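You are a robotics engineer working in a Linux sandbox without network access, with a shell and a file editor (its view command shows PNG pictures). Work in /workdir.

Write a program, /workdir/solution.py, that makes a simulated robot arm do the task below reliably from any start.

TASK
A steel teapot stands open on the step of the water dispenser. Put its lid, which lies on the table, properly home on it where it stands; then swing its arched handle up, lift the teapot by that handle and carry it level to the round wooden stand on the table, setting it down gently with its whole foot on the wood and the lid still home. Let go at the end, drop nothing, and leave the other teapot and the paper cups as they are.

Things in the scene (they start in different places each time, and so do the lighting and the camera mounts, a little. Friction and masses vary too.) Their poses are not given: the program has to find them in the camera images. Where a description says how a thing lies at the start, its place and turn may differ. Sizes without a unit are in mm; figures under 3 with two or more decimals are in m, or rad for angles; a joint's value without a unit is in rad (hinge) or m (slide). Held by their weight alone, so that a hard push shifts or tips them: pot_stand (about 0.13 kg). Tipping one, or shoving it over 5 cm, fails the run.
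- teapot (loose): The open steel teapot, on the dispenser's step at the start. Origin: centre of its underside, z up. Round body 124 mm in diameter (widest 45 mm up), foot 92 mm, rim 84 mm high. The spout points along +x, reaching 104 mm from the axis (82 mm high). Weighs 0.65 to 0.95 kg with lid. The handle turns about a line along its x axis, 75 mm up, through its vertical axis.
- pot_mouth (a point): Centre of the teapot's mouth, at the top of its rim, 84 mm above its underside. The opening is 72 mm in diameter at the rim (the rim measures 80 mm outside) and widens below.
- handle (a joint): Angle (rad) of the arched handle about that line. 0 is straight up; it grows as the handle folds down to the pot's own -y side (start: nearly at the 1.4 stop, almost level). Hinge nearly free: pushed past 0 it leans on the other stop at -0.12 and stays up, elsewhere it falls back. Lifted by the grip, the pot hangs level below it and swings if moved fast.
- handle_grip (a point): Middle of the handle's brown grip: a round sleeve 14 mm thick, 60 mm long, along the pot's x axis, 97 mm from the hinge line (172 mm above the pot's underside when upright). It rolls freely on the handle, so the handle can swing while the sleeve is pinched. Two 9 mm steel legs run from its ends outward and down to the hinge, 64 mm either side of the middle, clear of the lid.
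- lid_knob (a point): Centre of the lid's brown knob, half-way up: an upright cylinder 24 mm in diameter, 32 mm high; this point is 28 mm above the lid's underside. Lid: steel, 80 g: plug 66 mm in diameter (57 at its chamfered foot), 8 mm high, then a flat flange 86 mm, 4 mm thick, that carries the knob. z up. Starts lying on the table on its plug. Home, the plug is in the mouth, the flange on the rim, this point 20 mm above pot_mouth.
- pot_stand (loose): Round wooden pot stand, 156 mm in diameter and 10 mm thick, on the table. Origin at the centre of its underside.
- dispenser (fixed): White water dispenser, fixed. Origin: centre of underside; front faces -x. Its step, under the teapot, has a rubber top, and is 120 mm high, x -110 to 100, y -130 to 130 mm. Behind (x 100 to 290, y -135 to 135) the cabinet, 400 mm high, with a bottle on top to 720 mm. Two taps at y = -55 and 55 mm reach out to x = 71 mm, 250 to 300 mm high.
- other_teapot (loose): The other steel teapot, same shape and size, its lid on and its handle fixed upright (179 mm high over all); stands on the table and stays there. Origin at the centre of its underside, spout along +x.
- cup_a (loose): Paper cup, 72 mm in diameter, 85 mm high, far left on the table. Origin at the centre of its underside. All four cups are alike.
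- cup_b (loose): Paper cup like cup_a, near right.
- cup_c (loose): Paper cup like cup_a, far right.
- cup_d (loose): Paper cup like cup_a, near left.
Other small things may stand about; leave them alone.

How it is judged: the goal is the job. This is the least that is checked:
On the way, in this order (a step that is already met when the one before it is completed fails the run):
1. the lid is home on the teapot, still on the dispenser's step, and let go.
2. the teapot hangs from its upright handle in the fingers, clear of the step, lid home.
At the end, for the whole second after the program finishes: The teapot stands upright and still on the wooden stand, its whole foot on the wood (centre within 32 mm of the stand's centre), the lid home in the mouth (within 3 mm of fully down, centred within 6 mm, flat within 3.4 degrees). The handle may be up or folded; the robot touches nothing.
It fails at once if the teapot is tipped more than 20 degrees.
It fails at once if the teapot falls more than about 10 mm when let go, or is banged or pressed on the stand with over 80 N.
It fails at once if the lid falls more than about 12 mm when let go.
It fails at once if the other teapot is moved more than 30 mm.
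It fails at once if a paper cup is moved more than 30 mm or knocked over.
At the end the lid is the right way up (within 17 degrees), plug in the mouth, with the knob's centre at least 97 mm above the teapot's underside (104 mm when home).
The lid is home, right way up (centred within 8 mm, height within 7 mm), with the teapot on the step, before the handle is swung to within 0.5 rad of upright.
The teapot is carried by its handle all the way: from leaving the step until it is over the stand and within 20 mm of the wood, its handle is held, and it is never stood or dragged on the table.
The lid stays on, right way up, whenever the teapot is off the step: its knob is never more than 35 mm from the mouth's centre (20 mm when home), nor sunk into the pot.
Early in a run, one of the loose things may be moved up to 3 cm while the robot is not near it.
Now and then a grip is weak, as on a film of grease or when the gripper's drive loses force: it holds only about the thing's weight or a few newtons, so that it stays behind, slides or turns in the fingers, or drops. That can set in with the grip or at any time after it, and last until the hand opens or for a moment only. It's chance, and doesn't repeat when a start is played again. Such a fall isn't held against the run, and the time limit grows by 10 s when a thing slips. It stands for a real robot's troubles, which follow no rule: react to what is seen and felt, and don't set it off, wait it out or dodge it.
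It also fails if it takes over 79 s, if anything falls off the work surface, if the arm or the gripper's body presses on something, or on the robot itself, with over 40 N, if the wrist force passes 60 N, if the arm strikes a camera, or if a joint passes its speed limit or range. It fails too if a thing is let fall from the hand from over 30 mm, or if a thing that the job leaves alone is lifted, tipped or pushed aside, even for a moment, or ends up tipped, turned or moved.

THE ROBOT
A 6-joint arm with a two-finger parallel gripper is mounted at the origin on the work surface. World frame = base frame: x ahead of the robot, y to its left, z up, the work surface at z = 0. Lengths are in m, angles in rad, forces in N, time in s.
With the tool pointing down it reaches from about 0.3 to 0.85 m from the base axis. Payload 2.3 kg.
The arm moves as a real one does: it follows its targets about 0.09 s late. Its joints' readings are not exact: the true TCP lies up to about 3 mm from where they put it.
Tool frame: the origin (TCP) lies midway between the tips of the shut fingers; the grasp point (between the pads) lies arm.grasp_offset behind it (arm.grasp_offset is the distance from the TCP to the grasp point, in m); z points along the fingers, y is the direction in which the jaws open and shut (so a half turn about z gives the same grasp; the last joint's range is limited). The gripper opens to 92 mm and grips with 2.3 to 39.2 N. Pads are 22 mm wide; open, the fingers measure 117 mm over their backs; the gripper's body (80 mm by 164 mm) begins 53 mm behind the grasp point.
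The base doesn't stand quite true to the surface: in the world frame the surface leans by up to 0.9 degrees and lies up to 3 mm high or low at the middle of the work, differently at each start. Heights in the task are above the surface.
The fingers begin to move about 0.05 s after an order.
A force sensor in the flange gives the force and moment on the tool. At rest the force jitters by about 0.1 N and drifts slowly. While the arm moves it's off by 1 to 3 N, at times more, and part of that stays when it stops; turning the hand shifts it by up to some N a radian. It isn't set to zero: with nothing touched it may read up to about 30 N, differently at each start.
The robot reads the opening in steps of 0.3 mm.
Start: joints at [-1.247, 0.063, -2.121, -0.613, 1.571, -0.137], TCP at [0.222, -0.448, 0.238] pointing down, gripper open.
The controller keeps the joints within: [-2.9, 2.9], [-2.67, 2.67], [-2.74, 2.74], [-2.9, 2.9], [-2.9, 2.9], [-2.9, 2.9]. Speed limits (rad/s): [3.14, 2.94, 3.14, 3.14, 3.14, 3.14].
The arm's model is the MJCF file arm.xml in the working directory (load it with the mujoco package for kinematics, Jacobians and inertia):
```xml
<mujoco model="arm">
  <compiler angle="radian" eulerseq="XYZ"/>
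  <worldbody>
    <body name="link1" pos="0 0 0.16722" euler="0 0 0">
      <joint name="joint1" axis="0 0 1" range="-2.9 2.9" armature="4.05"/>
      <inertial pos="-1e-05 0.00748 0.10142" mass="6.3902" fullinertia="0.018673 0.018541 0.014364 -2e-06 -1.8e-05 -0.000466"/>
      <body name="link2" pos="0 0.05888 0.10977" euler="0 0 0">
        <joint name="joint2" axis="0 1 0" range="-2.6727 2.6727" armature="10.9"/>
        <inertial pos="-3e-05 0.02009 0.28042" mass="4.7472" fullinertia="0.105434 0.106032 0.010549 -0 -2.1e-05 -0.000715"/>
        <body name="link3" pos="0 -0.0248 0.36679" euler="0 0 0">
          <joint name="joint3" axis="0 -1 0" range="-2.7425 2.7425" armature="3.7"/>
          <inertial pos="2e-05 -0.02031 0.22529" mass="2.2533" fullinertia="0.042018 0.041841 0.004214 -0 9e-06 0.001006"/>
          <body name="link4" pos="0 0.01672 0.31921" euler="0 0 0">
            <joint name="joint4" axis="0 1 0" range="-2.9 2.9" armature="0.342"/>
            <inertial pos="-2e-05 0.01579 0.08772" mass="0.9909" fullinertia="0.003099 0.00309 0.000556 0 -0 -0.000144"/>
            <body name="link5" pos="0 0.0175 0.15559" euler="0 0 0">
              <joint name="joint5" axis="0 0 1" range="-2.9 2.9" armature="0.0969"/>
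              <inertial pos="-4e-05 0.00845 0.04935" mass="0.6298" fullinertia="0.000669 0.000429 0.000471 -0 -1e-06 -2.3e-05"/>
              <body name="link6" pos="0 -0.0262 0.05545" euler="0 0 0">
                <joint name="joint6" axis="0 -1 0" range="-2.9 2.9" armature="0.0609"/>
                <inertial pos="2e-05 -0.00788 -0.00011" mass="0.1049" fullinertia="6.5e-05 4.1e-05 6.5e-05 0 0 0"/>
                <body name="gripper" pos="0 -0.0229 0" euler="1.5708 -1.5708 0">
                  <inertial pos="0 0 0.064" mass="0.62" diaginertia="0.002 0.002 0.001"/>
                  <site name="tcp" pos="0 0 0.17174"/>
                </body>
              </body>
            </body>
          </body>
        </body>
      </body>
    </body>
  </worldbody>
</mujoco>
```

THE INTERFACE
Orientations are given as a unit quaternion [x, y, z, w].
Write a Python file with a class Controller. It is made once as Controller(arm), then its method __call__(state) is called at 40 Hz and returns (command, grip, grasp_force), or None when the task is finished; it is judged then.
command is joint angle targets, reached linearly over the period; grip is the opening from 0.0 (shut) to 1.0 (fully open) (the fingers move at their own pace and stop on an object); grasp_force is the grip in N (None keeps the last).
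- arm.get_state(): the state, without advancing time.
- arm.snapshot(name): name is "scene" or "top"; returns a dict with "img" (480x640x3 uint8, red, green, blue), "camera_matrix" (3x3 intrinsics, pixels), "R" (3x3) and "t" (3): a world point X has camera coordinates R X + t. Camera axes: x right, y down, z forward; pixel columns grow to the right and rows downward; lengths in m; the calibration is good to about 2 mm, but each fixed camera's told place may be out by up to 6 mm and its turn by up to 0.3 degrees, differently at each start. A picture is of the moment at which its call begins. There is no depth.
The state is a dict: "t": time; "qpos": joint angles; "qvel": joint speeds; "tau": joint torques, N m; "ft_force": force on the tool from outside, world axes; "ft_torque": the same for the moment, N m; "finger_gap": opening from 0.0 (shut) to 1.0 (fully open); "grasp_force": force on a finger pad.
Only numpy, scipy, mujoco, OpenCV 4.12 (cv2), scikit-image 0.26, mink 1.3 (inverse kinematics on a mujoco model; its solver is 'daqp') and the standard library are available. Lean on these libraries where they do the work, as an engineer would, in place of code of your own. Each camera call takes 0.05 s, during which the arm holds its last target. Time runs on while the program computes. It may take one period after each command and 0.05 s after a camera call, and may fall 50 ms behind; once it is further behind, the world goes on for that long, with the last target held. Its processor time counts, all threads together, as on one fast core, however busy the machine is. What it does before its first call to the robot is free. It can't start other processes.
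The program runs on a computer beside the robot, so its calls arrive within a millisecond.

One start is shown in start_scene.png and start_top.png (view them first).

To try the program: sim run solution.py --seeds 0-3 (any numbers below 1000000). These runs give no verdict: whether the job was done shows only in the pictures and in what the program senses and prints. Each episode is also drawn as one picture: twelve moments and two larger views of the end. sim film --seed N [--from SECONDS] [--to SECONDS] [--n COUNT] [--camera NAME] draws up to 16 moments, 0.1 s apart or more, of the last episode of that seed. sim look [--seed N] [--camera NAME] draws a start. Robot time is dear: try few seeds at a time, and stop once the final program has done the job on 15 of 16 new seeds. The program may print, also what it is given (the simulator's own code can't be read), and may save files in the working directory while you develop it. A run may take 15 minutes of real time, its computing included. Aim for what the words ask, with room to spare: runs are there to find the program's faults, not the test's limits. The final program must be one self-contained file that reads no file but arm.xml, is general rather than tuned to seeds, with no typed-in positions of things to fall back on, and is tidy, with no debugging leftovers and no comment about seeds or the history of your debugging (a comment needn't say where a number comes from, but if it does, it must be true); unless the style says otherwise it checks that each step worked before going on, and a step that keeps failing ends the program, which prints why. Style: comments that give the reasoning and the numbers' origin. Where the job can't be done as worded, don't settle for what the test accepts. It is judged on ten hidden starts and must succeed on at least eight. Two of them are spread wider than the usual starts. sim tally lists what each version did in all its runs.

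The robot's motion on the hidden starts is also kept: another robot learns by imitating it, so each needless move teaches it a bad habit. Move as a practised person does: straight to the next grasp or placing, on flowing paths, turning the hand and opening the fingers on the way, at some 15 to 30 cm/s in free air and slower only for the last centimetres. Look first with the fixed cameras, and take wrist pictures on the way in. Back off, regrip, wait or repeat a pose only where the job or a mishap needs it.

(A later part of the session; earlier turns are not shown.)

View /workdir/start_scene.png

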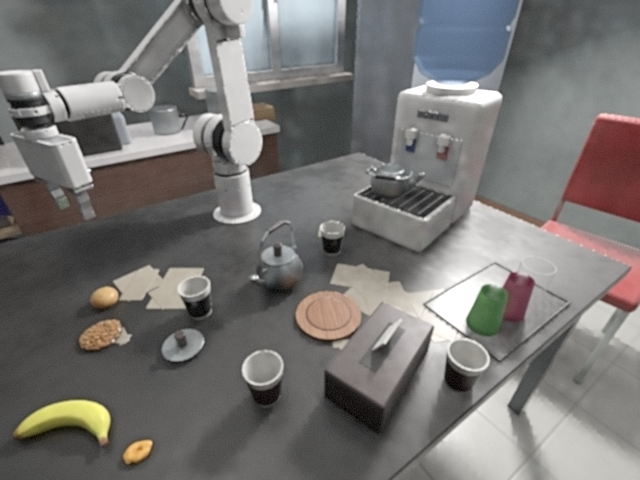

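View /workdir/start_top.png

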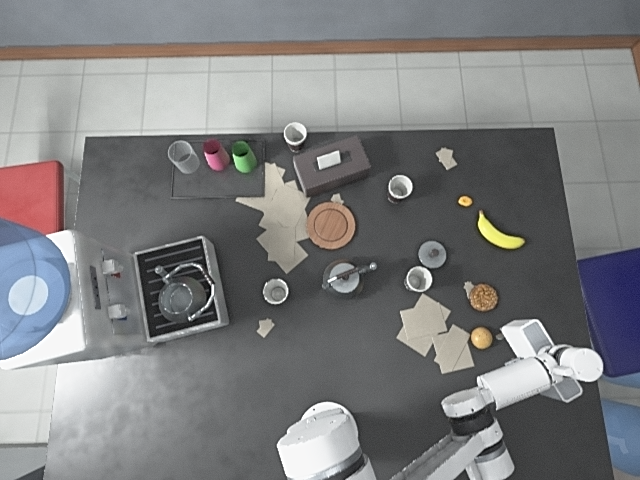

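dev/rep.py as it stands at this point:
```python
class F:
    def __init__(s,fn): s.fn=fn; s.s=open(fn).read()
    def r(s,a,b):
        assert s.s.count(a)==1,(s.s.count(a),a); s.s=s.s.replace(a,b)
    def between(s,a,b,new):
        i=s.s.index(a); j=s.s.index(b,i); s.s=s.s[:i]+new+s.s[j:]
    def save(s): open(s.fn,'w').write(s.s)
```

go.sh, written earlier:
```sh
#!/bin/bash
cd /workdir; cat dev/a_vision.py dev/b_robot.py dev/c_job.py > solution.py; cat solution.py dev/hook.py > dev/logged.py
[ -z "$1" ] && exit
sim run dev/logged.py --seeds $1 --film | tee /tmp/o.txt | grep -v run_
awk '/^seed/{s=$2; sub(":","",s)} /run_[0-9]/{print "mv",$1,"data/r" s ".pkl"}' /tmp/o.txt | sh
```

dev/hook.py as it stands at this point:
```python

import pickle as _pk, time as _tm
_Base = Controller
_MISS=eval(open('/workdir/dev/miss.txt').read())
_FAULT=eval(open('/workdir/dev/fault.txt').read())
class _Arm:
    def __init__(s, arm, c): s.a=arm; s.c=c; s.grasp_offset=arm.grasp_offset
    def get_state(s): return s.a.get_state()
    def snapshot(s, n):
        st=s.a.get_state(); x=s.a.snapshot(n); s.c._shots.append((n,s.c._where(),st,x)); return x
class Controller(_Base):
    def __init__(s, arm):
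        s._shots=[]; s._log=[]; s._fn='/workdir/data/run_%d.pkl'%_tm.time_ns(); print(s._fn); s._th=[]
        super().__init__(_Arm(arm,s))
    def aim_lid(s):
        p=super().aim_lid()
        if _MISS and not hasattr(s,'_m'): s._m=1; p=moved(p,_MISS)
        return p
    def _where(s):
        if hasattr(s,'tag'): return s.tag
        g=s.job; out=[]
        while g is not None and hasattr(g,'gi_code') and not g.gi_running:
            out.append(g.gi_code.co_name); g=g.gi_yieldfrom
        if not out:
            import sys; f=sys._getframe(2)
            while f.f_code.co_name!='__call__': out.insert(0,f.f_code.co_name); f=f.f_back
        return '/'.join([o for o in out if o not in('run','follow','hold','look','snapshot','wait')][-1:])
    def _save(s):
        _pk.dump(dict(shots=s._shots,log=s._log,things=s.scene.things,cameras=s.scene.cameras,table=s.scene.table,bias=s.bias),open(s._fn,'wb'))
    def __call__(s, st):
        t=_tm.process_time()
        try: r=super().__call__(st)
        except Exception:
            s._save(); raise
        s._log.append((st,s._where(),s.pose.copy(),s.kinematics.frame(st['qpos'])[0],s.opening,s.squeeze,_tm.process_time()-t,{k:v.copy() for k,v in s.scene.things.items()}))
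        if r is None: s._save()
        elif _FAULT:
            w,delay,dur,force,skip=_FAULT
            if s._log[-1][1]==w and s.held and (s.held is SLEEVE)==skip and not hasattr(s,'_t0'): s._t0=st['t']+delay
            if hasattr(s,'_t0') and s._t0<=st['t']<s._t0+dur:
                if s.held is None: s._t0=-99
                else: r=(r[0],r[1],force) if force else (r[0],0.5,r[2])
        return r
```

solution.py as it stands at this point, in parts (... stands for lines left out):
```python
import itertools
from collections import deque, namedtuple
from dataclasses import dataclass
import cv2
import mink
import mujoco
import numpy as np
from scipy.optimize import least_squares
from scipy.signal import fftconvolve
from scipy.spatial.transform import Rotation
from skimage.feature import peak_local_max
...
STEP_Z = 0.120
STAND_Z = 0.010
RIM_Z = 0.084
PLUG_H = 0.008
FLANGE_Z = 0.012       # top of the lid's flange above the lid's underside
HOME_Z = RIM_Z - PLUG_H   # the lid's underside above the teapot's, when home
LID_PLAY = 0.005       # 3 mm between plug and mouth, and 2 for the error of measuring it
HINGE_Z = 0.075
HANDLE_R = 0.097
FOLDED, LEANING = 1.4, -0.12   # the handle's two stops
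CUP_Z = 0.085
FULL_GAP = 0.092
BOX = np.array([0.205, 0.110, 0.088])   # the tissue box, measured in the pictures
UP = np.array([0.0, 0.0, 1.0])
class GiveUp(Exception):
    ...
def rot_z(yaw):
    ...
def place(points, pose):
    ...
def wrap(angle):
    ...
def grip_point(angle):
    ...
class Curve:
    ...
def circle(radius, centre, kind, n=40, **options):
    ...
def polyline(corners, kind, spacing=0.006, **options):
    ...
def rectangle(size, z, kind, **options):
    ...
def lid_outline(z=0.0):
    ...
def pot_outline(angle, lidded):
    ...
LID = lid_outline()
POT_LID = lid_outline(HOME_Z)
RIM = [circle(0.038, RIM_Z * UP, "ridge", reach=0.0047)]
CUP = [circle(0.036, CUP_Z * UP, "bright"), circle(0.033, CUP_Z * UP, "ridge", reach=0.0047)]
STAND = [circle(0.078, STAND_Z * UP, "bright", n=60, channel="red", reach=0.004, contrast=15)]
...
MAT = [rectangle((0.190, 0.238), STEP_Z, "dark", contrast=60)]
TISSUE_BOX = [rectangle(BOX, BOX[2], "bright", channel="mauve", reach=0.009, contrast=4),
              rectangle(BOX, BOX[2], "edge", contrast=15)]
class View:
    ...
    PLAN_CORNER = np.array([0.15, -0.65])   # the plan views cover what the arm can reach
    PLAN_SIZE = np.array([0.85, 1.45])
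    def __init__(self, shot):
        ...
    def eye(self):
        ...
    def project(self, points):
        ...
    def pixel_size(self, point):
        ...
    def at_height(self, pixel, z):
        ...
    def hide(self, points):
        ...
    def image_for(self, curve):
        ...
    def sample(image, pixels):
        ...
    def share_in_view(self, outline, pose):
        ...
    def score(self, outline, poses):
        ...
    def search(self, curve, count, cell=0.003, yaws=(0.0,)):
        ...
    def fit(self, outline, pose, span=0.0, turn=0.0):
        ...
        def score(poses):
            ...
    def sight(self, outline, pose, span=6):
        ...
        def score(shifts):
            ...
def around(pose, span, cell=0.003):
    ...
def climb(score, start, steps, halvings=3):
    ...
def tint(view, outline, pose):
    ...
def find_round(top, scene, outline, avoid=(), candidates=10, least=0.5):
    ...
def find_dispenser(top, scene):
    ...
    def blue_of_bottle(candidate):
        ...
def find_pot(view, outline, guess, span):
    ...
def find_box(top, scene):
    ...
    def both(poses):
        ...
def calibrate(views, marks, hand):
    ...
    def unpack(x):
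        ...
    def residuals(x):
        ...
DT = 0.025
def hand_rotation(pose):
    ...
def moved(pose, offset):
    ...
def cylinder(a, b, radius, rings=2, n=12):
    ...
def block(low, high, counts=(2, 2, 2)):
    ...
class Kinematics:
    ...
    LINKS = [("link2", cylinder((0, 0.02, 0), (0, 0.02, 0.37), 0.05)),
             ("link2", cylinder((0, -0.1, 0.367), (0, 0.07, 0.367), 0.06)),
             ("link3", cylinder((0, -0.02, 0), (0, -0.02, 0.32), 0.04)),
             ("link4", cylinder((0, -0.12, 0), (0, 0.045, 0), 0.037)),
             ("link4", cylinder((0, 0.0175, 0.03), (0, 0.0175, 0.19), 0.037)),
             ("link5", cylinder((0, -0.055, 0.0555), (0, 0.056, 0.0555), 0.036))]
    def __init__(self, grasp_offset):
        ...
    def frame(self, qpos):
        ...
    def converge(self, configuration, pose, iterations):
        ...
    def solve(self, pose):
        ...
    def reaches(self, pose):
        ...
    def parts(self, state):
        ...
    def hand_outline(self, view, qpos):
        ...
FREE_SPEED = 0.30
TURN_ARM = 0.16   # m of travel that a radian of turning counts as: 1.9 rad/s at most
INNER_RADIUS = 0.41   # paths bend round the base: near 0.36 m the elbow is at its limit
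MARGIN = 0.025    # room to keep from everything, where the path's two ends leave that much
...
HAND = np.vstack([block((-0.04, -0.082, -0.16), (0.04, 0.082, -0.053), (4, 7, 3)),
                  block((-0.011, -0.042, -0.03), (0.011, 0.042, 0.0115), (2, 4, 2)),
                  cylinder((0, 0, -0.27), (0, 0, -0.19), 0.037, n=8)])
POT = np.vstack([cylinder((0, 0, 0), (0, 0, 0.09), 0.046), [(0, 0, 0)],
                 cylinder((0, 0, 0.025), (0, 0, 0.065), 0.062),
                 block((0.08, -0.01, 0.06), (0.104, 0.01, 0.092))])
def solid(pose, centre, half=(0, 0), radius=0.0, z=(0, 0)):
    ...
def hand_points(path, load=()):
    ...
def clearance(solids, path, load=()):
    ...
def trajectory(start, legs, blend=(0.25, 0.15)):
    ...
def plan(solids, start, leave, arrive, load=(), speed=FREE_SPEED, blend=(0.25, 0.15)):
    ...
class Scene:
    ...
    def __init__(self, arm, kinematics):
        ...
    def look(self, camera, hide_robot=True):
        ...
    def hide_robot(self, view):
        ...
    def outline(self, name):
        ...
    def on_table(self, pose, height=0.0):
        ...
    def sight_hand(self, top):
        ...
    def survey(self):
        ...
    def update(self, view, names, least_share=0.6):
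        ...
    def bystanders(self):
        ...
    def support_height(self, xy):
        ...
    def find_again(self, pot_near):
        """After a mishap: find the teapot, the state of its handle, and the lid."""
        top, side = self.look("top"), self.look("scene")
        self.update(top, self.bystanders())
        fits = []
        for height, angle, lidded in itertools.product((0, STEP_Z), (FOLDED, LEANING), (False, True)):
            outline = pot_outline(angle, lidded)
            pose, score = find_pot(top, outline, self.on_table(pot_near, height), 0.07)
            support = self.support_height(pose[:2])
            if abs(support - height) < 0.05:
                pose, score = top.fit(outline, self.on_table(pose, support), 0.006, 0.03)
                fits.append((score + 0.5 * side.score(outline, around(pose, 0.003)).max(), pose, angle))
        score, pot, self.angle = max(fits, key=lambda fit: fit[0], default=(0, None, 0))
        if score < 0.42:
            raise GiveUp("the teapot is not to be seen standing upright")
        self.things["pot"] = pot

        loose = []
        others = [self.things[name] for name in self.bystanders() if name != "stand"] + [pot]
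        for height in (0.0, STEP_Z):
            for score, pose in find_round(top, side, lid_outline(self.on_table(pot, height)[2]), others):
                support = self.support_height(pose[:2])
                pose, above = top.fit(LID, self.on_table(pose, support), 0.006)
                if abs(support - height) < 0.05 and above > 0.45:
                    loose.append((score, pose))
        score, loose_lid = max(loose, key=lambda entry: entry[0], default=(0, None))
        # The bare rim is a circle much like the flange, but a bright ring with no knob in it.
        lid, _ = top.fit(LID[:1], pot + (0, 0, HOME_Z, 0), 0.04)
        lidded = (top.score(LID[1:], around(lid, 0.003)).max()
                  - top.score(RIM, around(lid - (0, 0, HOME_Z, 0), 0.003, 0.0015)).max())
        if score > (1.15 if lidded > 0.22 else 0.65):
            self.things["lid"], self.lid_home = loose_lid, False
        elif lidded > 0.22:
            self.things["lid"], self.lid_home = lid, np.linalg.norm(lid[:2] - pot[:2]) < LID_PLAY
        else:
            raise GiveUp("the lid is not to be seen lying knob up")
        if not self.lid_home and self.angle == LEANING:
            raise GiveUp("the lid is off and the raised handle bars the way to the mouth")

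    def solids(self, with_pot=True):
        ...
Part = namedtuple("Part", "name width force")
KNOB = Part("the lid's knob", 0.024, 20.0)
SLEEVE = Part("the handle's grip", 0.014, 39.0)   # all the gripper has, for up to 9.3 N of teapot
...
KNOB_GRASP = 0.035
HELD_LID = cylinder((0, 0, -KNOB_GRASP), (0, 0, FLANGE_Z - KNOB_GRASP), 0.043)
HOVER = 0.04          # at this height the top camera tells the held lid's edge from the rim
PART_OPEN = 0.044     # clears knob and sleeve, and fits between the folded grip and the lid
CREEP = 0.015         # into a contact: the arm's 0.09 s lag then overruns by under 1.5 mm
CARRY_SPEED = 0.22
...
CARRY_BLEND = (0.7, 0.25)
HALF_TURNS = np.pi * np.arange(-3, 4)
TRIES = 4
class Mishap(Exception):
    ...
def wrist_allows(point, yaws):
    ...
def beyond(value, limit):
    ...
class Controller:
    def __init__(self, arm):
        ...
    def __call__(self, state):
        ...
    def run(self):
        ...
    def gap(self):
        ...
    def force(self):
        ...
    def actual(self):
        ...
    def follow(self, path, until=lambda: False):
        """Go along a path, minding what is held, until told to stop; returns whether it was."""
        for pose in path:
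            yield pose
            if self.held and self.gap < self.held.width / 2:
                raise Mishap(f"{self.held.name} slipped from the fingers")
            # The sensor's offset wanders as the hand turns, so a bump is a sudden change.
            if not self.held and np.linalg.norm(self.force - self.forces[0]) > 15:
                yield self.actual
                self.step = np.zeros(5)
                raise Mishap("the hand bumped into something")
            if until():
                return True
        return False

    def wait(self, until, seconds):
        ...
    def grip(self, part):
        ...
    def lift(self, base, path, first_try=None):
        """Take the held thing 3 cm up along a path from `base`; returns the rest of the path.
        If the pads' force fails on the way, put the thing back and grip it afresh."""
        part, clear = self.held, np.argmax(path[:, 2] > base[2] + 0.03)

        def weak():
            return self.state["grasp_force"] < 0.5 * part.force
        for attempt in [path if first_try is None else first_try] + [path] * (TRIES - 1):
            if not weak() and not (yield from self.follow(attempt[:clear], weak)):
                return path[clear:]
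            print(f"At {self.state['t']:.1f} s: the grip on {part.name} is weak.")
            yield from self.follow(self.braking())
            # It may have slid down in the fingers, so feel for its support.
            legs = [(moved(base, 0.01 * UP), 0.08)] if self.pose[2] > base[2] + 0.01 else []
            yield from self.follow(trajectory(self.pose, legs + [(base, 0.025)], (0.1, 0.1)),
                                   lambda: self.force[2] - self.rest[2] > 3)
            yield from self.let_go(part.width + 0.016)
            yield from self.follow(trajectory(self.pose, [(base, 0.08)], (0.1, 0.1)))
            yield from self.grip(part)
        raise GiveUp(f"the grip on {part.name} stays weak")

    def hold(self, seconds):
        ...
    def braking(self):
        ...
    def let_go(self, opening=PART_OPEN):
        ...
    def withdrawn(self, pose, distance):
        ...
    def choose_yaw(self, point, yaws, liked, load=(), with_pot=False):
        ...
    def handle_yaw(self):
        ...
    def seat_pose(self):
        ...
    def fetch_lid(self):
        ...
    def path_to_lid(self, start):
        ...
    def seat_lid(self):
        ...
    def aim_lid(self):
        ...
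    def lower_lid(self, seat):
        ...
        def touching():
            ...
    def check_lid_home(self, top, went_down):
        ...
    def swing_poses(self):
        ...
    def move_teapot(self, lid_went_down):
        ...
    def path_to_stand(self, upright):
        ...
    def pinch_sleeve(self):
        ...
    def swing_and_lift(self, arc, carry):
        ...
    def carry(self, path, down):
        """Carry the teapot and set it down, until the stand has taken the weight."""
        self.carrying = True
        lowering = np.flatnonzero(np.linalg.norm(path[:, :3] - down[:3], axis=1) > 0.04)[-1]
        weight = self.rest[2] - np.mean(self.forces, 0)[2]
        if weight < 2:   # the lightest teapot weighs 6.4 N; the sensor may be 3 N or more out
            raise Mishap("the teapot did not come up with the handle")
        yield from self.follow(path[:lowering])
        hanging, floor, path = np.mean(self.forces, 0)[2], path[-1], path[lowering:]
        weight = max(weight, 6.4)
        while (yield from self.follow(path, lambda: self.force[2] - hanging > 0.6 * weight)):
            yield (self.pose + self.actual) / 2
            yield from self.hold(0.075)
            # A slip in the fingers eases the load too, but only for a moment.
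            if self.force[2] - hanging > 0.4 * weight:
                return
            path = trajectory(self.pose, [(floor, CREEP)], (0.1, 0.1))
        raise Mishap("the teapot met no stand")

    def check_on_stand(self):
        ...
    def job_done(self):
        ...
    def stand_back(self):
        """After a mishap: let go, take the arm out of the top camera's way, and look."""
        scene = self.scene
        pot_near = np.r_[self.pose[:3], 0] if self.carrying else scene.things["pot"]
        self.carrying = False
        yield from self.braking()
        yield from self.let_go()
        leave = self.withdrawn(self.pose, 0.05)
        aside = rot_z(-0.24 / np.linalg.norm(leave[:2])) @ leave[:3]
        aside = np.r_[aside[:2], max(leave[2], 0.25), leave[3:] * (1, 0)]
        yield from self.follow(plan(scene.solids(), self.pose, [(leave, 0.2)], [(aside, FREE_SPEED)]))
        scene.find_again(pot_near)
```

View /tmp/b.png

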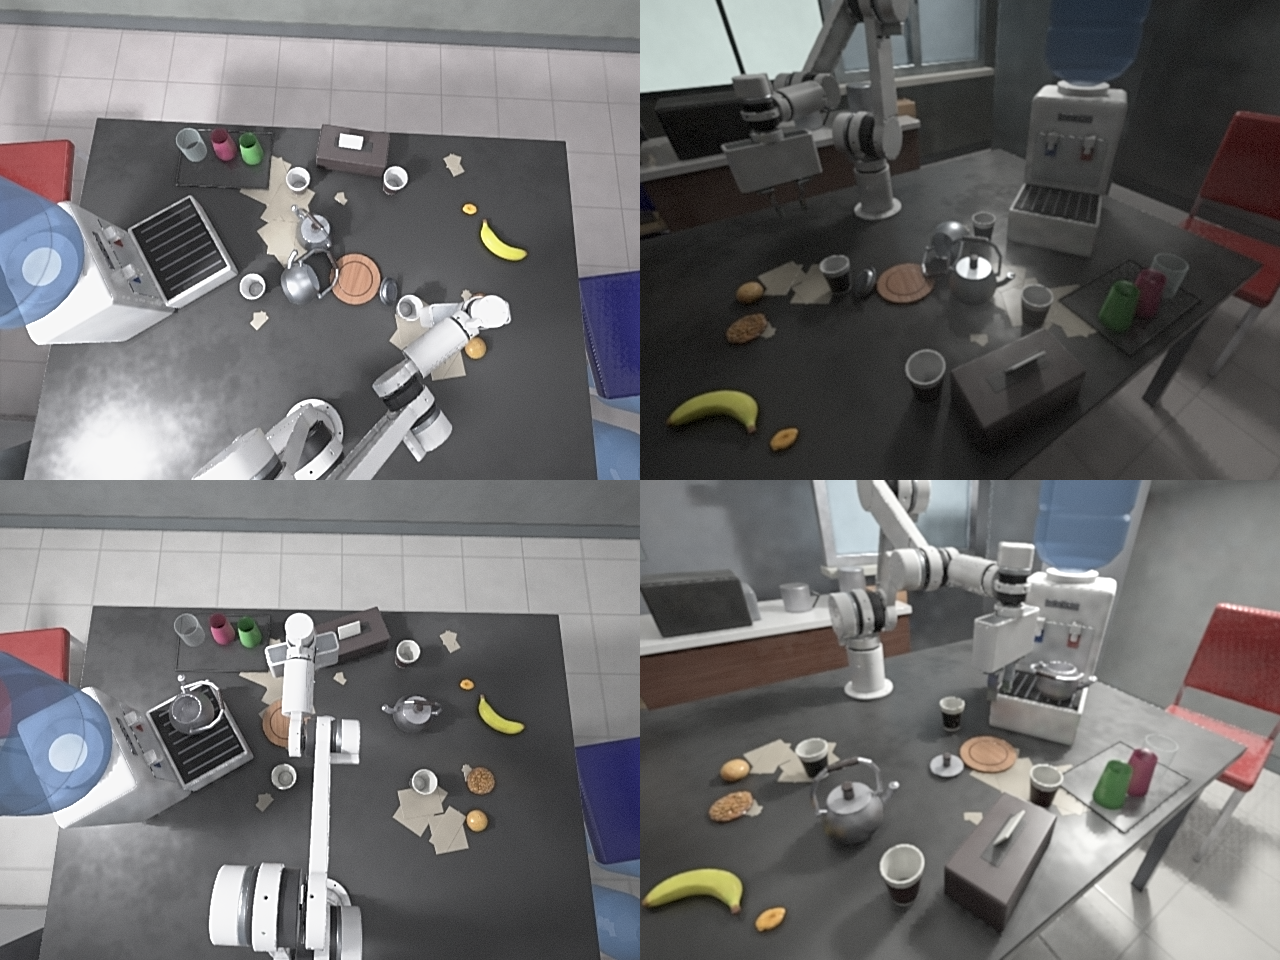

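```bash
cd /workdir/dev; python - <<'E'
from rep import F
f=F('c_job.py')
f.r("self.held and self.gap < self.held.width / 2","self.held and abs(self.gap - self.held.width) > self.held.width / 2")
f.r('''        """Take the held thing 3 cm up along a path from `base`; returns the rest of the path.
        If the pads' force fails on the way, put the thing back and grip it afresh."""
        part, clear = self.held, np.argmax(path[:, 2] > base[2] + 0.03)
''','''        """Take the held thing up a path from `base`, as far as it is over its own place;
        returns the rest of the path. If the pads' force fails until then, put the thing back
        and grip it afresh. Later there is nowhere nearer to put it than where it is going."""
        part = self.held
        away = np.linalg.norm(path[:, :2] - base[:2], axis=1) > 0.03
        clear = np.argmax(away | (path[:, 2] >= min(path[:, 2].max(), base[2] + 0.08)))
''')
f.r("> 0.04)[-1]","> 0.04).max(initial=0)")
f.between("        leave = self.withdrawn(self.pose, 0.05)","@@@","") if 0 else None
i=f.s.index("        leave = self.withdrawn(self.pose, 0.05)")
f.s=f.s[:i]+'''        leave = self.withdrawn(self.pose, 0.05)
        radius, bearing = np.hypot(*leave[:2]), np.arctan2(leave[1], leave[0])
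        for distance, legs in ((0.24, [(leave, 0.2)]), (0.5, [])):
            # Round the base toward the start, away from the dispenser.
            turn = max(bearing - distance / radius, -1.3)
            aside = np.r_[rot_z(turn)[:2, 0] * np.clip(radius, 0.45, 0.65), max(leave[2], 0.25), 0, 0]
            aside = self.choose_yaw(aside[:3], leave[3] + np.arange(-1.5, 1.6, 0.25), [leave[3]])
            yield from self.follow(plan(scene.solids(), self.pose, legs, [(aside, FREE_SPEED)]))
            missing = scene.find_again(pot_near)
            if not missing:
                break
        else:
            raise GiveUp(missing)
        if not scene.lid_home and scene.angle == LEANING:
            raise GiveUp("the lid is off and the raised handle bars the way to the mouth")
'''
f.r('''            aside = np.r_[rot_z(turn)[:2, 0] * np.clip(radius, 0.45, 0.65), max(leave[2], 0.25), 0, 0]
            aside = self.choose_yaw(aside[:3], leave''','''            point = np.r_[np.clip(radius, 0.45, 0.65) * rot_z(turn)[:2, 0], max(leave[2], 0.25)]
            aside = self.choose_yaw(point, leave''')
f.r('raise GiveUp("the teapot is not to be seen standing upright")','return "the teapot is not to be seen standing upright"')
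f.r('''raise GiveUp("the lid is not to be seen lying knob up")
        if not self.lid_home and self.angle == LEANING:
            raise GiveUp("the lid is off and the raised handle bars the way to the mouth")
''','''return "the lid is not to be seen lying knob up"
        return None
''')
f.r('''the state of its handle, and the lid."""''','''the state of its handle, and the lid.
        Returns what is missing, if anything."""''')
f.save()
f=F('a_vision.py')
f.s='''"""Put the lid on the open teapot, swing its handle up and carry it to the wooden stand.

Seeing: every thing is a set of 3-D outlines that are slid over the two cameras' pictures until
they fit. The first pair of pictures also corrects the cameras' poses and gives the table's lean.
Later pictures follow things that were moved, and measure the held lid against the mouth.

Moving: paths are straight legs with rounded corners, kept clear of a simple model of the scene.
Contacts are found by the wrist force and grips are watched by the fingers' gap and force.
After a mishap the arm stands back, finds teapot and lid again, and goes on from there.
"""
'''+f.s
f.save()
f=F('hook.py');f.r("else: r=(r[0],r[1],force) if force else (r[0],0.5,r[2])","else: r=(r[0],r[1],force) if force else (r[0],0.33,r[2])");f.save()
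E
echo "('seat_lid',0.6,0.15,0,False)" > fault.txt; ./go.sh 24; echo "('lift',0.75,0.15,0,True)" > fault.txt; ./go.sh 25; echo None > fault.txt; cat ../solution.py
```

```text
seed 24: ran (23.17 s, 0.87 s of it while the program computed)
  peaks (forces smoothed over 0.04 s; joint_speed as a share of its limit): {'wrist_N': 7.44, 'joint_speed': 0.49}
  printed:
    At 4.7 s: the lid's knob slipped from the fingers.
seed 24 drawn, picture: /workdir/pics/film_49_24.png
1 run
seed 25: stopped at 0.10 s: the program stopped with an error, or used up its computing time (0.1 s)
  peaks (forces smoothed over 0.04 s; joint_speed as a share of its limit): {'wrist_N': 0.01, 'joint_speed': 0.0}
  printed:
    Traceback (most recent call last):
      File "/workdir/dev/logged.py", line 1221, in __call__
        if r is None: s._save()
                      ~~~~~~~^^
      File "/workdir/dev/logged.py", line 1214, in _save
        _pk.dump(dict(shots=s._shots,log=s._log,things=s.scene.things,cameras=s.scene.cameras,table=s.scene.table,bias=s.bias),open(s._fn,'wb'))
                                                                                                    ^^^^^^^^^^^^^
    AttributeError: 'Scene' object has no attribute 'table'
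    Stopped: the dispenser's step is not to be seen.
1 run
"""Put the lid on the open teapot, swing its handle up and carry it to the wooden stand.

Seeing: every thing is a set of 3-D outlines that are slid over the two cameras' pictures until
they fit. The first pair of pictures also corrects the cameras' poses and gives the table's lean.
Later pictures follow things that were moved, and measure the held lid against the mouth.

Moving: paths are straight legs with rounded corners, kept clear of a simple model of the scene.
Contacts are found by the wrist force and grips are watched by the fingers' gap and force.
After a mishap the arm stands back, finds teapot and lid again, and goes on from there.
"""
import itertools
from collections import deque, namedtuple
from dataclasses import dataclass

import cv2
import mink
import mujoco
import numpy as np
from scipy.optimize import least_squares
from scipy.signal import fftconvolve
from scipy.spatial.transform import Rotation
from skimage.feature import peak_local_max

cv2.setNumThreads(1)  # all threads' time is charged, so more of them gain nothing

# Sizes from the task sheet (m, rad).
STEP_Z = 0.120
STAND_Z = 0.010
RIM_Z = 0.084
PLUG_H = 0.008
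FLANGE_Z = 0.012       # top of the lid's flange above the lid's underside
HOME_Z = RIM_Z - PLUG_H   # the lid's underside above the teapot's, when home
LID_PLAY = 0.005       # 3 mm between plug and mouth, and 2 for the error of measuring it
HINGE_Z = 0.075
HANDLE_R = 0.097
FOLDED, LEANING = 1.4, -0.12   # the handle's two stops
CUP_Z = 0.085
FULL_GAP = 0.092
BOX = np.array([0.205, 0.110, 0.088])   # the tissue box, measured in the pictures

UP = np.array([0.0, 0.0, 1.0])


class GiveUp(Exception):
    """A step cannot be done; the message says why."""


def rot_z(yaw):
    """Rotation matrix (or a stack of them) about the vertical."""
    c, s = np.cos(yaw), np.sin(yaw)
    o = np.zeros_like(c)
    return np.stack([c, -s, o, s, c, o, o, o, o + 1], -1).reshape(np.shape(yaw) + (3, 3))


def place(points, pose):
    """Points of a thing's own frame in the world; a thing's pose is (x, y, z, yaw)."""
    return np.asarray(points) @ rot_z(pose[3]).T + pose[:3]


def wrap(angle):
    return (angle + np.pi) % (2 * np.pi) - np.pi


def grip_point(angle):
    """Middle of the handle's grip in the teapot's frame."""
    return np.array([0.0, -HANDLE_R * np.sin(angle), HINGE_Z + HANDLE_R * np.cos(angle)])


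# ----------------------------------------------------------------------------------------
# Outlines: what each thing looks like, as 3-D curves along which the picture has contrast
# ----------------------------------------------------------------------------------------

@dataclass
class Curve:
    """kind: 'bright' or 'dark' inside (to the left of the tangent), 'edge' of either sign,
    a bright 'ridge' or a dark 'valley'. The picture is probed `reach` metres to either side,
    and at least a pixel."""
    points: np.ndarray
    tangents: np.ndarray
    kind: str
    reach: float = 0.0
    weight: float = 1.0
    channel: str = "grey"
    contrast: float = 30.0   # grey levels that earn half the full score


def circle(radius, centre, kind, n=40, **options):
    a = np.arange(n) * 2 * np.pi / n
    ring = np.c_[np.cos(a), np.sin(a), 0 * a]
    return Curve(radius * ring + centre, np.cross(UP, ring), kind, **options)


def polyline(corners, kind, spacing=0.006, **options):
    points, tangents = [], []
    for a, b in itertools.pairwise(np.asarray(corners, float)):
        length = np.linalg.norm(b - a)
        n = max(1, round(length / spacing))
        points.append(a + np.outer((np.arange(n) + 0.5) / n, b - a))
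        tangents.append(np.tile((b - a) / length, (n, 1)))
    return Curve(np.vstack(points), np.vstack(tangents), kind, **options)


def rectangle(size, z, kind, **options):
    signs = [(1, 1), (-1, 1), (-1, -1), (1, -1), (1, 1)]
    return polyline([(i * size[0] / 2, j * size[1] / 2, z) for i, j in signs], kind, 0.008,
                    **options)


def lid_outline(z=0.0):
    """The flange's edge, and the knob, which is darker than the steel to either side."""
    return [circle(0.043, (z + FLANGE_Z) * UP, "edge"),
            polyline(np.outer((z + 0.010, z + 0.034), UP), "valley", 0.003, reach=0.017,
                     weight=0.4, contrast=20)]


def pot_outline(angle, lidded):
    """The legs' bends and the ball at the spout's tip were measured in averaged pictures."""
    bends = [(0.064, 0.0), (0.064, 0.054), (0.050, 0.082), (0.030, HANDLE_R)]
    legs = [polyline([(side * x, -r * np.sin(angle), HINGE_Z + 0.002 + r * np.cos(angle))
                      for x, r in bends], "ridge", reach=0.007) for side in (1, -1)]
    body = circle(0.063, 0.043 * UP, "edge", weight=0.5)
    spout = circle(0.0094, (0.092, 0, 0.081), "bright", n=12, weight=0.5)
    return (POT_LID[:1] if lidded else RIM) + legs + [body, spout]


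LID = lid_outline()
POT_LID = lid_outline(HOME_Z)
RIM = [circle(0.038, RIM_Z * UP, "ridge", reach=0.0047)]
CUP = [circle(0.036, CUP_Z * UP, "bright"), circle(0.033, CUP_Z * UP, "ridge", reach=0.0047)]
STAND = [circle(0.078, STAND_Z * UP, "bright", n=60, channel="red", reach=0.004, contrast=15)]
# The black mat inside the step's white border, measured in the pictures.
MAT = [rectangle((0.190, 0.238), STEP_Z, "dark", contrast=60)]
TISSUE_BOX = [rectangle(BOX, BOX[2], "bright", channel="mauve", reach=0.009, contrast=4),
              rectangle(BOX, BOX[2], "edge", contrast=15)]


class View:
    """One camera's picture, with the means to score outlines against it."""

    PLAN_CORNER = np.array([0.15, -0.65])   # the plan views cover what the arm can reach
    PLAN_SIZE = np.array([0.85, 1.45])

    def __init__(self, shot):
        self.K, self.R, self.t = shot["camera_matrix"], shot["R"], shot["t"]
        # The exposure drifts, so every picture is brought to the same mean brightness.
        gain = 125 / max(shot["img"][::4, ::4].mean(), 1.0)
        rgb = cv2.GaussianBlur(shot["img"].astype(np.float32) * float(gain), (0, 0), 0.6)
        r, g, b = cv2.split(cv2.blur(rgb, (3, 3)))
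        # Mauve: a little redder than grey, without the yellow of wood or paper.
        mauve = np.clip(r - g, 0, 8) * ((r - g < 25) & (g - b < 5) & (b < r + 2))
        self.images = {"rgb": rgb, "grey": cv2.cvtColor(rgb, cv2.COLOR_RGB2GRAY),
                       "red": r - g, "mauve": cv2.blur(mauve, (3, 3))}
        self.free = np.ones(rgb.shape[:2], np.float32)   # 0 where the robot is in the way

    @property
    def eye(self):
        return -self.R.T @ self.t

    def project(self, points):
        p = np.asarray(points) @ (self.K @ self.R).T + self.K @ self.t
        return p[..., :2] / p[..., 2:]

    def pixel_size(self, point):
        return (self.R[2] @ point + self.t[2]) / self.K[0, 0]

    def at_height(self, pixel, z):
        """The point at height z that is seen at a pixel."""
        ray = self.R.T @ np.linalg.solve(self.K, np.r_[pixel, 1.0])
        return self.eye + ray * (z - self.eye[2]) / ray[2]

    def hide(self, points):
        """Leave the convex body with these corners out of all scores."""
        cv2.fillConvexPoly(self.free, cv2.convexHull(self.project(points).round().astype(np.int32)), 0)

    def image_for(self, curve):
        return self.images["rgb" if curve.kind == "edge" else curve.channel]

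    @staticmethod
    def sample(image, pixels):
        return cv2.remap(image, pixels.astype(np.float32), None, cv2.INTER_LINEAR,
                         borderMode=cv2.BORDER_REPLICATE)

    def share_in_view(self, outline, pose):
        points = place(np.vstack([curve.points for curve in outline]), pose)
        return self.sample(self.free, self.project(points)[None]).mean()

    def score(self, outline, poses):
        """How well the picture shows an outline at each pose, up to 1. Contrast saturates,
        so that much faint evidence outweighs one glint on the steel."""
        poses = np.atleast_2d(poses)
        turn = rot_z(poses[:, 3]).transpose(0, 2, 1)
        total = 0.0
        for curve in outline:
            points = curve.points @ turn + poses[:, None, :3]
            pixels = self.project(points)
            along = self.project(points + 0.001 * curve.tangents @ turn) - pixels
            reach = max(1.0, curve.reach / self.pixel_size(points[0, 0]))
            along *= reach / (np.hypot(along[..., :1], along[..., 1:]) + 1e-9)
            inward = along[..., ::-1] * (1, -1)
            image = self.image_for(curve)
            inside, outside = (self.sample(image, pixels + s * inward) for s in (1, -1))
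            step = inside - outside
            if curve.kind == "edge":
                step = np.abs(step).max(-1)
            elif curve.kind == "dark":
                step = -step
            elif curve.kind in ("ridge", "valley"):
                bump = self.sample(image, pixels) - (inside + outside) / 2
                step = (bump if curve.kind == "ridge" else -bump) - np.abs(step) / 4
            evidence = step / (np.abs(step) + curve.contrast) * self.sample(self.free, pixels)
            total = total + curve.weight * evidence.mean(1)
        return total / sum(curve.weight for curve in outline)

    def search(self, curve, count, cell=0.003, yaws=(0.0,)):
        """The likeliest poses of a level curve anywhere on the table: the picture is
        rectified to the curve's height and its gradient correlated with the curve's normals."""
        x0, y0 = self.PLAN_CORNER
        plane = np.array([[0, cell, x0], [cell, 0, y0], [0, 0, curve.points[0, 2]], [0, 0, 1]])
        warp = self.K @ np.c_[self.R, self.t] @ plane
        size = (self.PLAN_SIZE[::-1] / cell).astype(int)
        plan = cv2.warpPerspective(self.image_for(curve), warp, size, None,
                                   cv2.INTER_LINEAR | cv2.WARP_INVERSE_MAP, cv2.BORDER_REPLICATE)
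        slope = np.atleast_3d(cv2.Sobel(plan, -1, 0, 1) + 1j * cv2.Sobel(plan, -1, 1, 0)) / 4
        # Squaring a direction, written as a complex number, drops its sign.
        power = 2 if curve.kind == "edge" else 1
        field = ((slope / (np.abs(slope) + curve.contrast / 2)) ** power).sum(-1)
        half = int(np.linalg.norm(curve.points[:, :2], axis=1).max() / cell) + 1
        kernels = np.zeros((len(yaws), 2 * half + 1, 2 * half + 1), np.complex64)
        normals = (-1j if curve.kind == "dark" else 1j) * (curve.tangents[:, :2] @ (1, 1j))
        for kernel, yaw in zip(kernels, yaws):
            cells = half - np.round(curve.points @ rot_z(yaw).T / cell).astype(int)
            kernel[cells[:, 0], cells[:, 1]] = np.conj(normals * np.exp(1j * yaw)) ** power
        maps = fftconvolve(field[None], kernels, axes=(1, 2)).real[:, half:-half, half:-half]
        peaks = peak_local_max(maps.max(0), min_distance=int(0.03 / cell), num_peaks=count,
                               threshold_rel=0.2)
        return [np.array([x0 + i * cell, y0 + j * cell, 0.0, yaws[maps[:, i, j].argmax()]])
                for i, j in peaks]

    def fit(self, outline, pose, span=0.0, turn=0.0):
        """The best pose within about `span` (level) and `turn` of a guess, and its score."""
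        def score(poses):
            return self.score(outline, poses)
        if span:
            poses = around(pose, span)
            pose = poses[score(poses).argmax()]
        return climb(score, pose, (0.0015, 0.0015, 0, turn))

    def sight(self, outline, pose, span=6):
        """Slide an outline up to `span` pixels across the picture to where it fits best.
        Returns the shift in pixels and the score."""
        size = self.pixel_size(place(outline[0].points.mean(0), pose))
        per_pixel = np.c_[size * self.R[:2], (0, 0)]

        def score(shifts):
            return self.score(outline, pose + shifts @ per_pixel)
        shifts = around(np.zeros(4), span, 1.0)[:, :2]
        return climb(score, shifts[score(shifts).argmax()], (0.5, 0.5), 2)


def around(pose, span, cell=0.003):
    """A level grid of poses about a pose."""
    ticks = cell * np.arange(-round(span / cell), round(span / cell) + 1)
    return pose + np.array([(x, y, 0, 0) for x in ticks for y in ticks])


def climb(score, start, steps, halvings=3):
    """Pattern search for a maximum; `score` takes a whole batch of candidates at once."""
    moves = np.array(list(itertools.product(*[(0, -s, s) if s else (0,) for s in steps])))
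    best = np.array(start, float)
    for _ in range(halvings + 1):
        for _ in range(4):
            scores = score(best + moves)
            best = best + moves[scores.argmax()]
            if scores.argmax() == 0:
                break
        moves = moves / 2
    return best, scores.max()


def tint(view, outline, pose):
    """A penalty for colour inside an outline that is meant to be steel or white."""
    if outline[0].channel != "grey":
        return 0.0
    pixels = view.project(place(outline[0].points * (0.65, 0.65, 1), pose))
    return np.clip(np.ptp(view.sample(view.images["rgb"], pixels[None])[0].mean(0)) / 40 - 0.6, 0, 1)


def find_round(top, scene, outline, avoid=(), candidates=10, least=0.5):
    """Round things of one kind, as (score, pose), best first. Lids and cups are much alike
    from above; the scene camera agrees only if the height is right too."""
    found = []
    for guess in top.search(outline[0], candidates):
        if all(np.linalg.norm(guess[:2] - other[:2]) > 0.05 for other in avoid):
            pose, above = top.fit(outline, guess)
            aside = scene.score(outline, around(pose, 0.018)).max()
            found.append((above + aside - tint(top, outline, pose), pose))
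    return sorted((entry for entry in found if entry[0] > least), key=lambda entry: -entry[0])


def find_dispenser(top, scene):
    """Pose of the middle of the step, +x toward the cabinet."""
    guess, = top.search(MAT[0], 1, cell=0.006, yaws=np.arange(0, np.pi, np.pi / 30))
< truncated lines 322-927 >
...arest yaw that has the pads along the sleeve, all through the swing."""
        pot = self.scene.things["pot"]
        yaws = pot[3] + HALF_TURNS
        for angle in (self.scene.angle, 0.0):
            yaws = wrist_allows(place(grip_point(angle), pot), yaws)
        return yaws[np.argmin(np.abs(yaws - self.pose[3]))]

    # The lid

    def seat_pose(self):
        """The hand with the lid home. Jaws along the cabinet's front keep the gripper's long
        side away from the taps. Of the two ways round, the one nearer the handle's yaw puts
        the turning on the long way here."""
        things = self.scene.things
        return self.choose_yaw(things["pot"][:3] + (HOME_Z + KNOB_GRASP) * UP,
                               things["step"][3] + HALF_TURNS, [self.pose[3]] + 2 * [self.handle_yaw()])

    def fetch_lid(self):
        scene = self.scene
        self.opening, self.squeeze = KNOB.width + 0.034, KNOB.force
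        path = self.path_to_lid(self.pose)
        # Look once more on the way in, as late as may be, in case the lid was moved: from the
        # side, or, if it is hidden there, from above just before the hand covers it.
        if scene.lid_shows_from_side:
            camera, due = "scene", np.linalg.norm(path[:, :3] - path[-1, :3], axis=1) < 0.065
        else:
            lid = scene.things["lid"][:3]
            sight = (scene.top_eye - lid) / np.linalg.norm(scene.top_eye - lid)
            off_sight = np.linalg.norm(np.cross(hand_points(path) - lid, sight), axis=2)
            camera, due = "top", off_sight.min(1) < 0.025
        path, last_stretch = np.split(path, [np.argmax(due)])
        yield from self.follow(path)
        if scene.update(scene.look(camera), ["lid"], least_share=0.3):
            # Steer over without stopping: the new path starts while the old one runs out.
            braking = self.braking()
            last_stretch = self.path_to_lid(braking[-1])
            last_stretch[:len(braking)] += braking - braking[-1]
        yield from self.follow(last_stretch)

    def path_to_lid(self, start):
        grasp = self.choose_yaw(self.scene.things["lid"][:3] + KNOB_GRASP * UP,
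                                np.arange(-3.5, 3.5, 0.1), [start[3], self.seat_pose()[3]],
                                with_pot=True)
        # From 4 cm up the fingertips are 2 cm over the knob; below that the way is straight down.
        above = np.clip(start[2] - grasp[2], 0.04, 0.06)
        return plan(self.scene.solids(), start, [],
                    [(moved(grasp, above * UP), FREE_SPEED), (moved(grasp, 0.02 * UP), 0.2),
                     (grasp, 0.08)])

    def seat_lid(self):
        scene = self.scene
        # Looking and planning fill the time that the fingers take to shut.
        self.opening, self.rest = 0.0, np.mean(self.forces, 0)
        yield self.pose
        scene.update(scene.look("top"), ["pot"] + scene.bystanders())
        hover = moved(self.seat_pose(), HOVER * UP)
        path = plan(scene.solids(), self.pose, [(moved(self.pose, 0.04 * UP), 0.15)],
                    [(moved(hover, 0.015 * UP), FREE_SPEED), (hover, 0.12)], HELD_LID)
        yield from self.grip(KNOB)
        path = yield from self.lift(self.pose, path)
        yield from self.follow(path)
        seat = self.aim_lid()
        yield from self.lower_lid(seat)
        went_down = abs(self.pose[2] - seat[2]) < PLUG_H / 2
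        yield from self.let_go()
        return went_down

    def aim_lid(self):
        """The hand pose that puts the lid home. Lid and mouth are measured in one picture,
        so the errors of the camera and of the joints drop out."""
        scene = self.scene
        top = scene.look("top", hide_robot=False)
        centre, pixel = scene.sight_hand(top)
        self.bias = top.at_height(pixel, centre[2]) - centre
        scene.hide_robot(top)
        # The jaws have centred the knob between them; it can be off only along the pads.
        point, R = self.kinematics.frame(top.state["qpos"])
        offsets = self.bias + block((-0.01, -0.001, 0), (0.01, 0.001, 0), (41, 3, 1)) @ R.T
        scores = top.score(LID[:1], np.c_[point - KNOB_GRASP * UP + offsets, np.zeros(len(offsets))])
        offset = offsets[scores.argmax()] if scores.max() > 0.1 else self.bias
        top.hide(1.1 * HELD_LID + point + offset)
        scene.update(top, ["pot"], least_share=0.25)
        return moved(self.seat_pose(), -offset)

    def lower_lid(self, seat):
        """Lower the lid until it rests on something level, following its chamfer."""
        rest = np.mean(self.forces, 0)

        def touching():
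            push = self.force - rest
            return push[2] > 3 or np.linalg.norm(push[:2]) > 4   # above the jitter in motion
        legs = [(moved(seat, 0.025 * UP), 0.08), (moved(seat, (PLUG_H + 0.002) * UP), 0.08)]
        for _ in range(5):
            path = trajectory(self.pose, legs + [(moved(seat, -0.010 * UP), CREEP)], (0.15, 0.1))
            if not (yield from self.follow(path, touching)):
                return
            yield self.actual
            yield from self.hold(0.1)
            push = self.force - rest
            aside = np.linalg.norm(push[:2])
            if push[2] > 1.5 and aside < 0.5 * push[2]:
                return
            # The plug's chamfer is on the rim, and pushes toward the middle of the mouth.
            if aside > 1.5:
                shift = np.r_[0.002 * push[:2] / aside, 0]
                seat = moved(seat, shift)
                yield from self.follow(trajectory(self.pose, [(moved(self.pose, shift), 0.04)], (0.05, 0.05)))
                yield from self.hold(0.075)
            legs = []

    def check_lid_home(self, top, went_down):
        """A lid left on the rim lies off centre by more than its play in the mouth, and then
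        fits clearly better there. The hand may hide most of it; if it was not felt to go
        down all the way, that will not do, and it must be seen in its place."""
        scene = self.scene
        places = around(scene.things["pot"] + (0, 0, HOME_Z, 0), 0.015, 0.001)
        scores = top.score(LID[:1], places)
        at_home = scores[np.linalg.norm(places[:, :2] - scene.things["pot"][:2], axis=1) < LID_PLAY].max()
        scene.lid_home = scores.max() < at_home + 0.08 and (went_down or at_home > 0.3)
        if not scene.lid_home:
            raise Mishap("the lid does not look home")

    # The teapot

    def swing_poses(self):
        """Hand poses that take the grip from where it lies to upright. The sleeve rolls, so
        the hand keeps one attitude, leaning as far as the cabinet demands."""
        scene, pot = self.scene, self.scene.things["pot"]
        points = place([grip_point(a) for a in np.linspace(scene.angle, 0, 15)], pot) - self.bias
        yaw = self.handle_yaw()
        choices = []
        for lean in np.arange(0, 0.65, 0.1) * np.cos(yaw - pot[3]):
            poses = np.c_[points, np.tile((yaw, lean), (len(points), 1))]
            # 2 mm deeper than the pads' middle leaves more pad under the hanging sleeve.
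            poses[:, :3] += 0.002 * hand_rotation(poses[0])[:, 2]
            room = clearance(scene.solids(False), [*poses[::2], moved(poses[-1], 0.04 * UP)]).min()
            choices.append((min(room, 0.018) - 0.01 * abs(lean), poses))
        for _, poses in sorted(choices, key=lambda choice: -choice[0]):
            ends = self.withdrawn(poses[0], 0.05), moved(poses[-1], 0.04 * UP)
            if all(map(self.kinematics.reaches, ends)):
                return poses
        raise GiveUp("the handle is out of the arm's reach")

    def move_teapot(self, lid_went_down):
        scene = self.scene
        arc = self.swing_poses()
        arrive = [(self.withdrawn(arc[0], 0.045), 0.22), (arc[0], 0.1)]
        if scene.lid_home:
            path = plan(scene.solids(), self.pose, [], arrive)
        else:   # straight from the lid: first up off its knob
            path = plan(scene.solids(False), self.pose, [(moved(self.pose, 0.045 * UP), 0.15)],
                        arrive, speed=0.22)
        yield from self.follow(path)

        # Looking and planning fill the time that the fingers take to close in.
        self.opening = SLEEVE.width + 0.012
        yield self.pose
        top = scene.look("top")
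        if not scene.lid_home:
            self.check_lid_home(top, lid_went_down)
        scene.update(top, scene.bystanders())
        if top.share_in_view(STAND, scene.things["stand"]) < 0.6:
            scene.update(scene.look("scene"), ["stand"])
        carry, down = self.path_to_stand(arc[-1])
        yield from self.pinch_sleeve()
        carry = yield from self.swing_and_lift(arc, carry)
        yield from self.carry(carry, down)

        # Lean the handle on its stop, so that it stays up and does not crash down.
        heading = scene.things["pot"][3] + down[3] - arc[0, 3]
        scene.things["pot"] = np.r_[scene.things["stand"][:3] + STAND_Z * UP, heading]
        scene.angle = LEANING
        lean = rot_z(heading) @ (grip_point(0.8 * LEANING) - grip_point(0))
        yield from self.follow(trajectory(self.pose, [(moved(self.pose, lean), 0.05)], (0.1, 0.1)))
        yield from self.let_go()
        yield from self.follow(trajectory(self.pose, [(self.withdrawn(self.pose, 0.06), 0.2)]))
        self.check_on_stand()

    def path_to_stand(self, upright):
        """The carry from the upright handle on, and the pose at which the foot meets the wood."""
        scene = self.scene
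        load = POT @ rot_z(scene.things["pot"][3] - upright[3]).T - grip_point(0)
        down = self.choose_yaw(scene.things["stand"][:3] + STAND_Z * UP + grip_point(0) - 0.002 * UP,
                               upright[3] + np.arange(-3, 3.1, 0.2), [upright[3]], load)
        path = plan(scene.solids(False), upright, [(moved(upright, 0.035 * UP), 0.08)],
                    [(moved(down, 0.05 * UP), CARRY_SPEED), (moved(down, 0.007 * UP), 0.1),
                     (moved(down, -0.015 * UP), CREEP)], load, CARRY_SPEED, CARRY_BLEND)
        return path, down

    def pinch_sleeve(self):
        """Shut slowly, and centre the hand on the sleeve when one finger meets it first:
        some 4 N sideways there would tip the teapot."""
        yield from self.wait(lambda: self.gap < self.opening + 0.003, 0.5)
        self.rest, jaws = self.force, hand_rotation(self.pose)[:, 1]
        self.squeeze, centred = 5.0, None
        while self.opening > SLEEVE.width:
            self.opening -= 0.04 * DT
            yield self.pose
            push = (self.force - self.rest) @ jaws
            if centred is None and abs(push) > 1.2:
                self.opening = self.gap
                centred = moved(self.pose, np.sign(push) * (self.gap - SLEEVE.width) / 2 * jaws)
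                yield from trajectory(self.pose, [(centred, 0.04)], (0.05, 0.05))
        yield from self.grip(SLEEVE)

    def swing_and_lift(self, arc, carry):
        """Swing the handle up and run on into the lift; returns what is left of the carry."""
        hinge = arc[-1, :3] - HANDLE_R * UP
        give = self.pose[:3] - arc[0, :3]
        swing = trajectory(arc[0], [(pose, 0.14) for pose in arc[1:]])
        overlap = min(round(0.35 / DT), len(swing))
        for pose in swing[:-overlap]:
            # The arc is known to a few mm only: give way along the handle to any force
            # beyond the sensor's error in motion.
            radial = (pose[:3] - hinge) / HANDLE_R
            give = give + 2.5e-5 * np.clip(beyond((self.force - self.rest) @ radial, 2.0), -5, 5) * radial
            yield from self.follow([moved(pose, give)])
        carry = moved(carry, give)
        flowing = carry.copy()
        flowing[:overlap] += swing[-overlap:] - arc[-1]
        return (yield from self.lift(moved(arc[-1], give), carry, flowing))

    def carry(self, path, down):
        """Carry the teapot and set it down, until the stand has taken the weight."""
        self.carrying = True
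        lowering = np.flatnonzero(np.linalg.norm(path[:, :3] - down[:3], axis=1) > 0.04).max(initial=0)
        weight = self.rest[2] - np.mean(self.forces, 0)[2]
        if weight < 2:   # the lightest teapot weighs 6.4 N; the sensor may be 3 N or more out
            raise Mishap("the teapot did not come up with the handle")
        yield from self.follow(path[:lowering])
        hanging, floor, path = np.mean(self.forces, 0)[2], path[-1], path[lowering:]
        weight = max(weight, 6.4)
        while (yield from self.follow(path, lambda: self.force[2] - hanging > 0.6 * weight)):
            yield (self.pose + self.actual) / 2
            yield from self.hold(0.075)
            # A slip in the fingers eases the load too, but only for a moment.
            if self.force[2] - hanging > 0.4 * weight:
                return
            path = trajectory(self.pose, [(floor, CREEP)], (0.1, 0.1))
        raise Mishap("the teapot met no stand")

    def check_on_stand(self):
        """The arm covers the teapot from above, so look from the side: a lid at its proper
        height over the stand means an upright teapot under it."""
        scene = self.scene
        side = scene.look("scene")
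        scene.update(side, ["stand"])
        scene.things["pot"], score = side.fit(POT_LID, scene.things["pot"], 0.02)
        if score < 0.4 or not self.job_done():
            raise Mishap("the teapot does not look right on the stand")

    def job_done(self):
        """The foot is wholly on the wood within 32 mm; 5 mm of that are kept for error."""
        things = self.scene.things
        return self.scene.lid_home and np.linalg.norm(things["pot"][:2] - things["stand"][:2]) < 0.027

    def stand_back(self):
        """After a mishap: let go, take the arm out of the top camera's way, and look."""
        scene = self.scene
        pot_near = np.r_[self.pose[:3], 0] if self.carrying else scene.things["pot"]
        self.carrying = False
        yield from self.braking()
        yield from self.let_go()
        leave = self.withdrawn(self.pose, 0.05)
        radius, bearing = np.hypot(*leave[:2]), np.arctan2(leave[1], leave[0])
        for distance, legs in ((0.24, [(leave, 0.2)]), (0.5, [])):
            # Round the base toward the start, away from the dispenser.
            turn = max(bearing - distance / radius, -1.3)
            point = np.r_[np.clip(radius, 0.45, 0.65) * rot_z(turn)[:2, 0], max(leave[2], 0.25)]
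            aside = self.choose_yaw(point, leave[3] + np.arange(-1.5, 1.6, 0.25), [leave[3]])
            yield from self.follow(plan(scene.solids(), self.pose, legs, [(aside, FREE_SPEED)]))
            missing = scene.find_again(pot_near)
            if not missing:
                break
        else:
            raise GiveUp(missing)
        if not scene.lid_home and scene.angle == LEANING:
            raise GiveUp("the lid is off and the raised handle bars the way to the mouth")
mv: cannot stat '/workdir/data/run_1799220342056203146.pkl': No such file or directory
```

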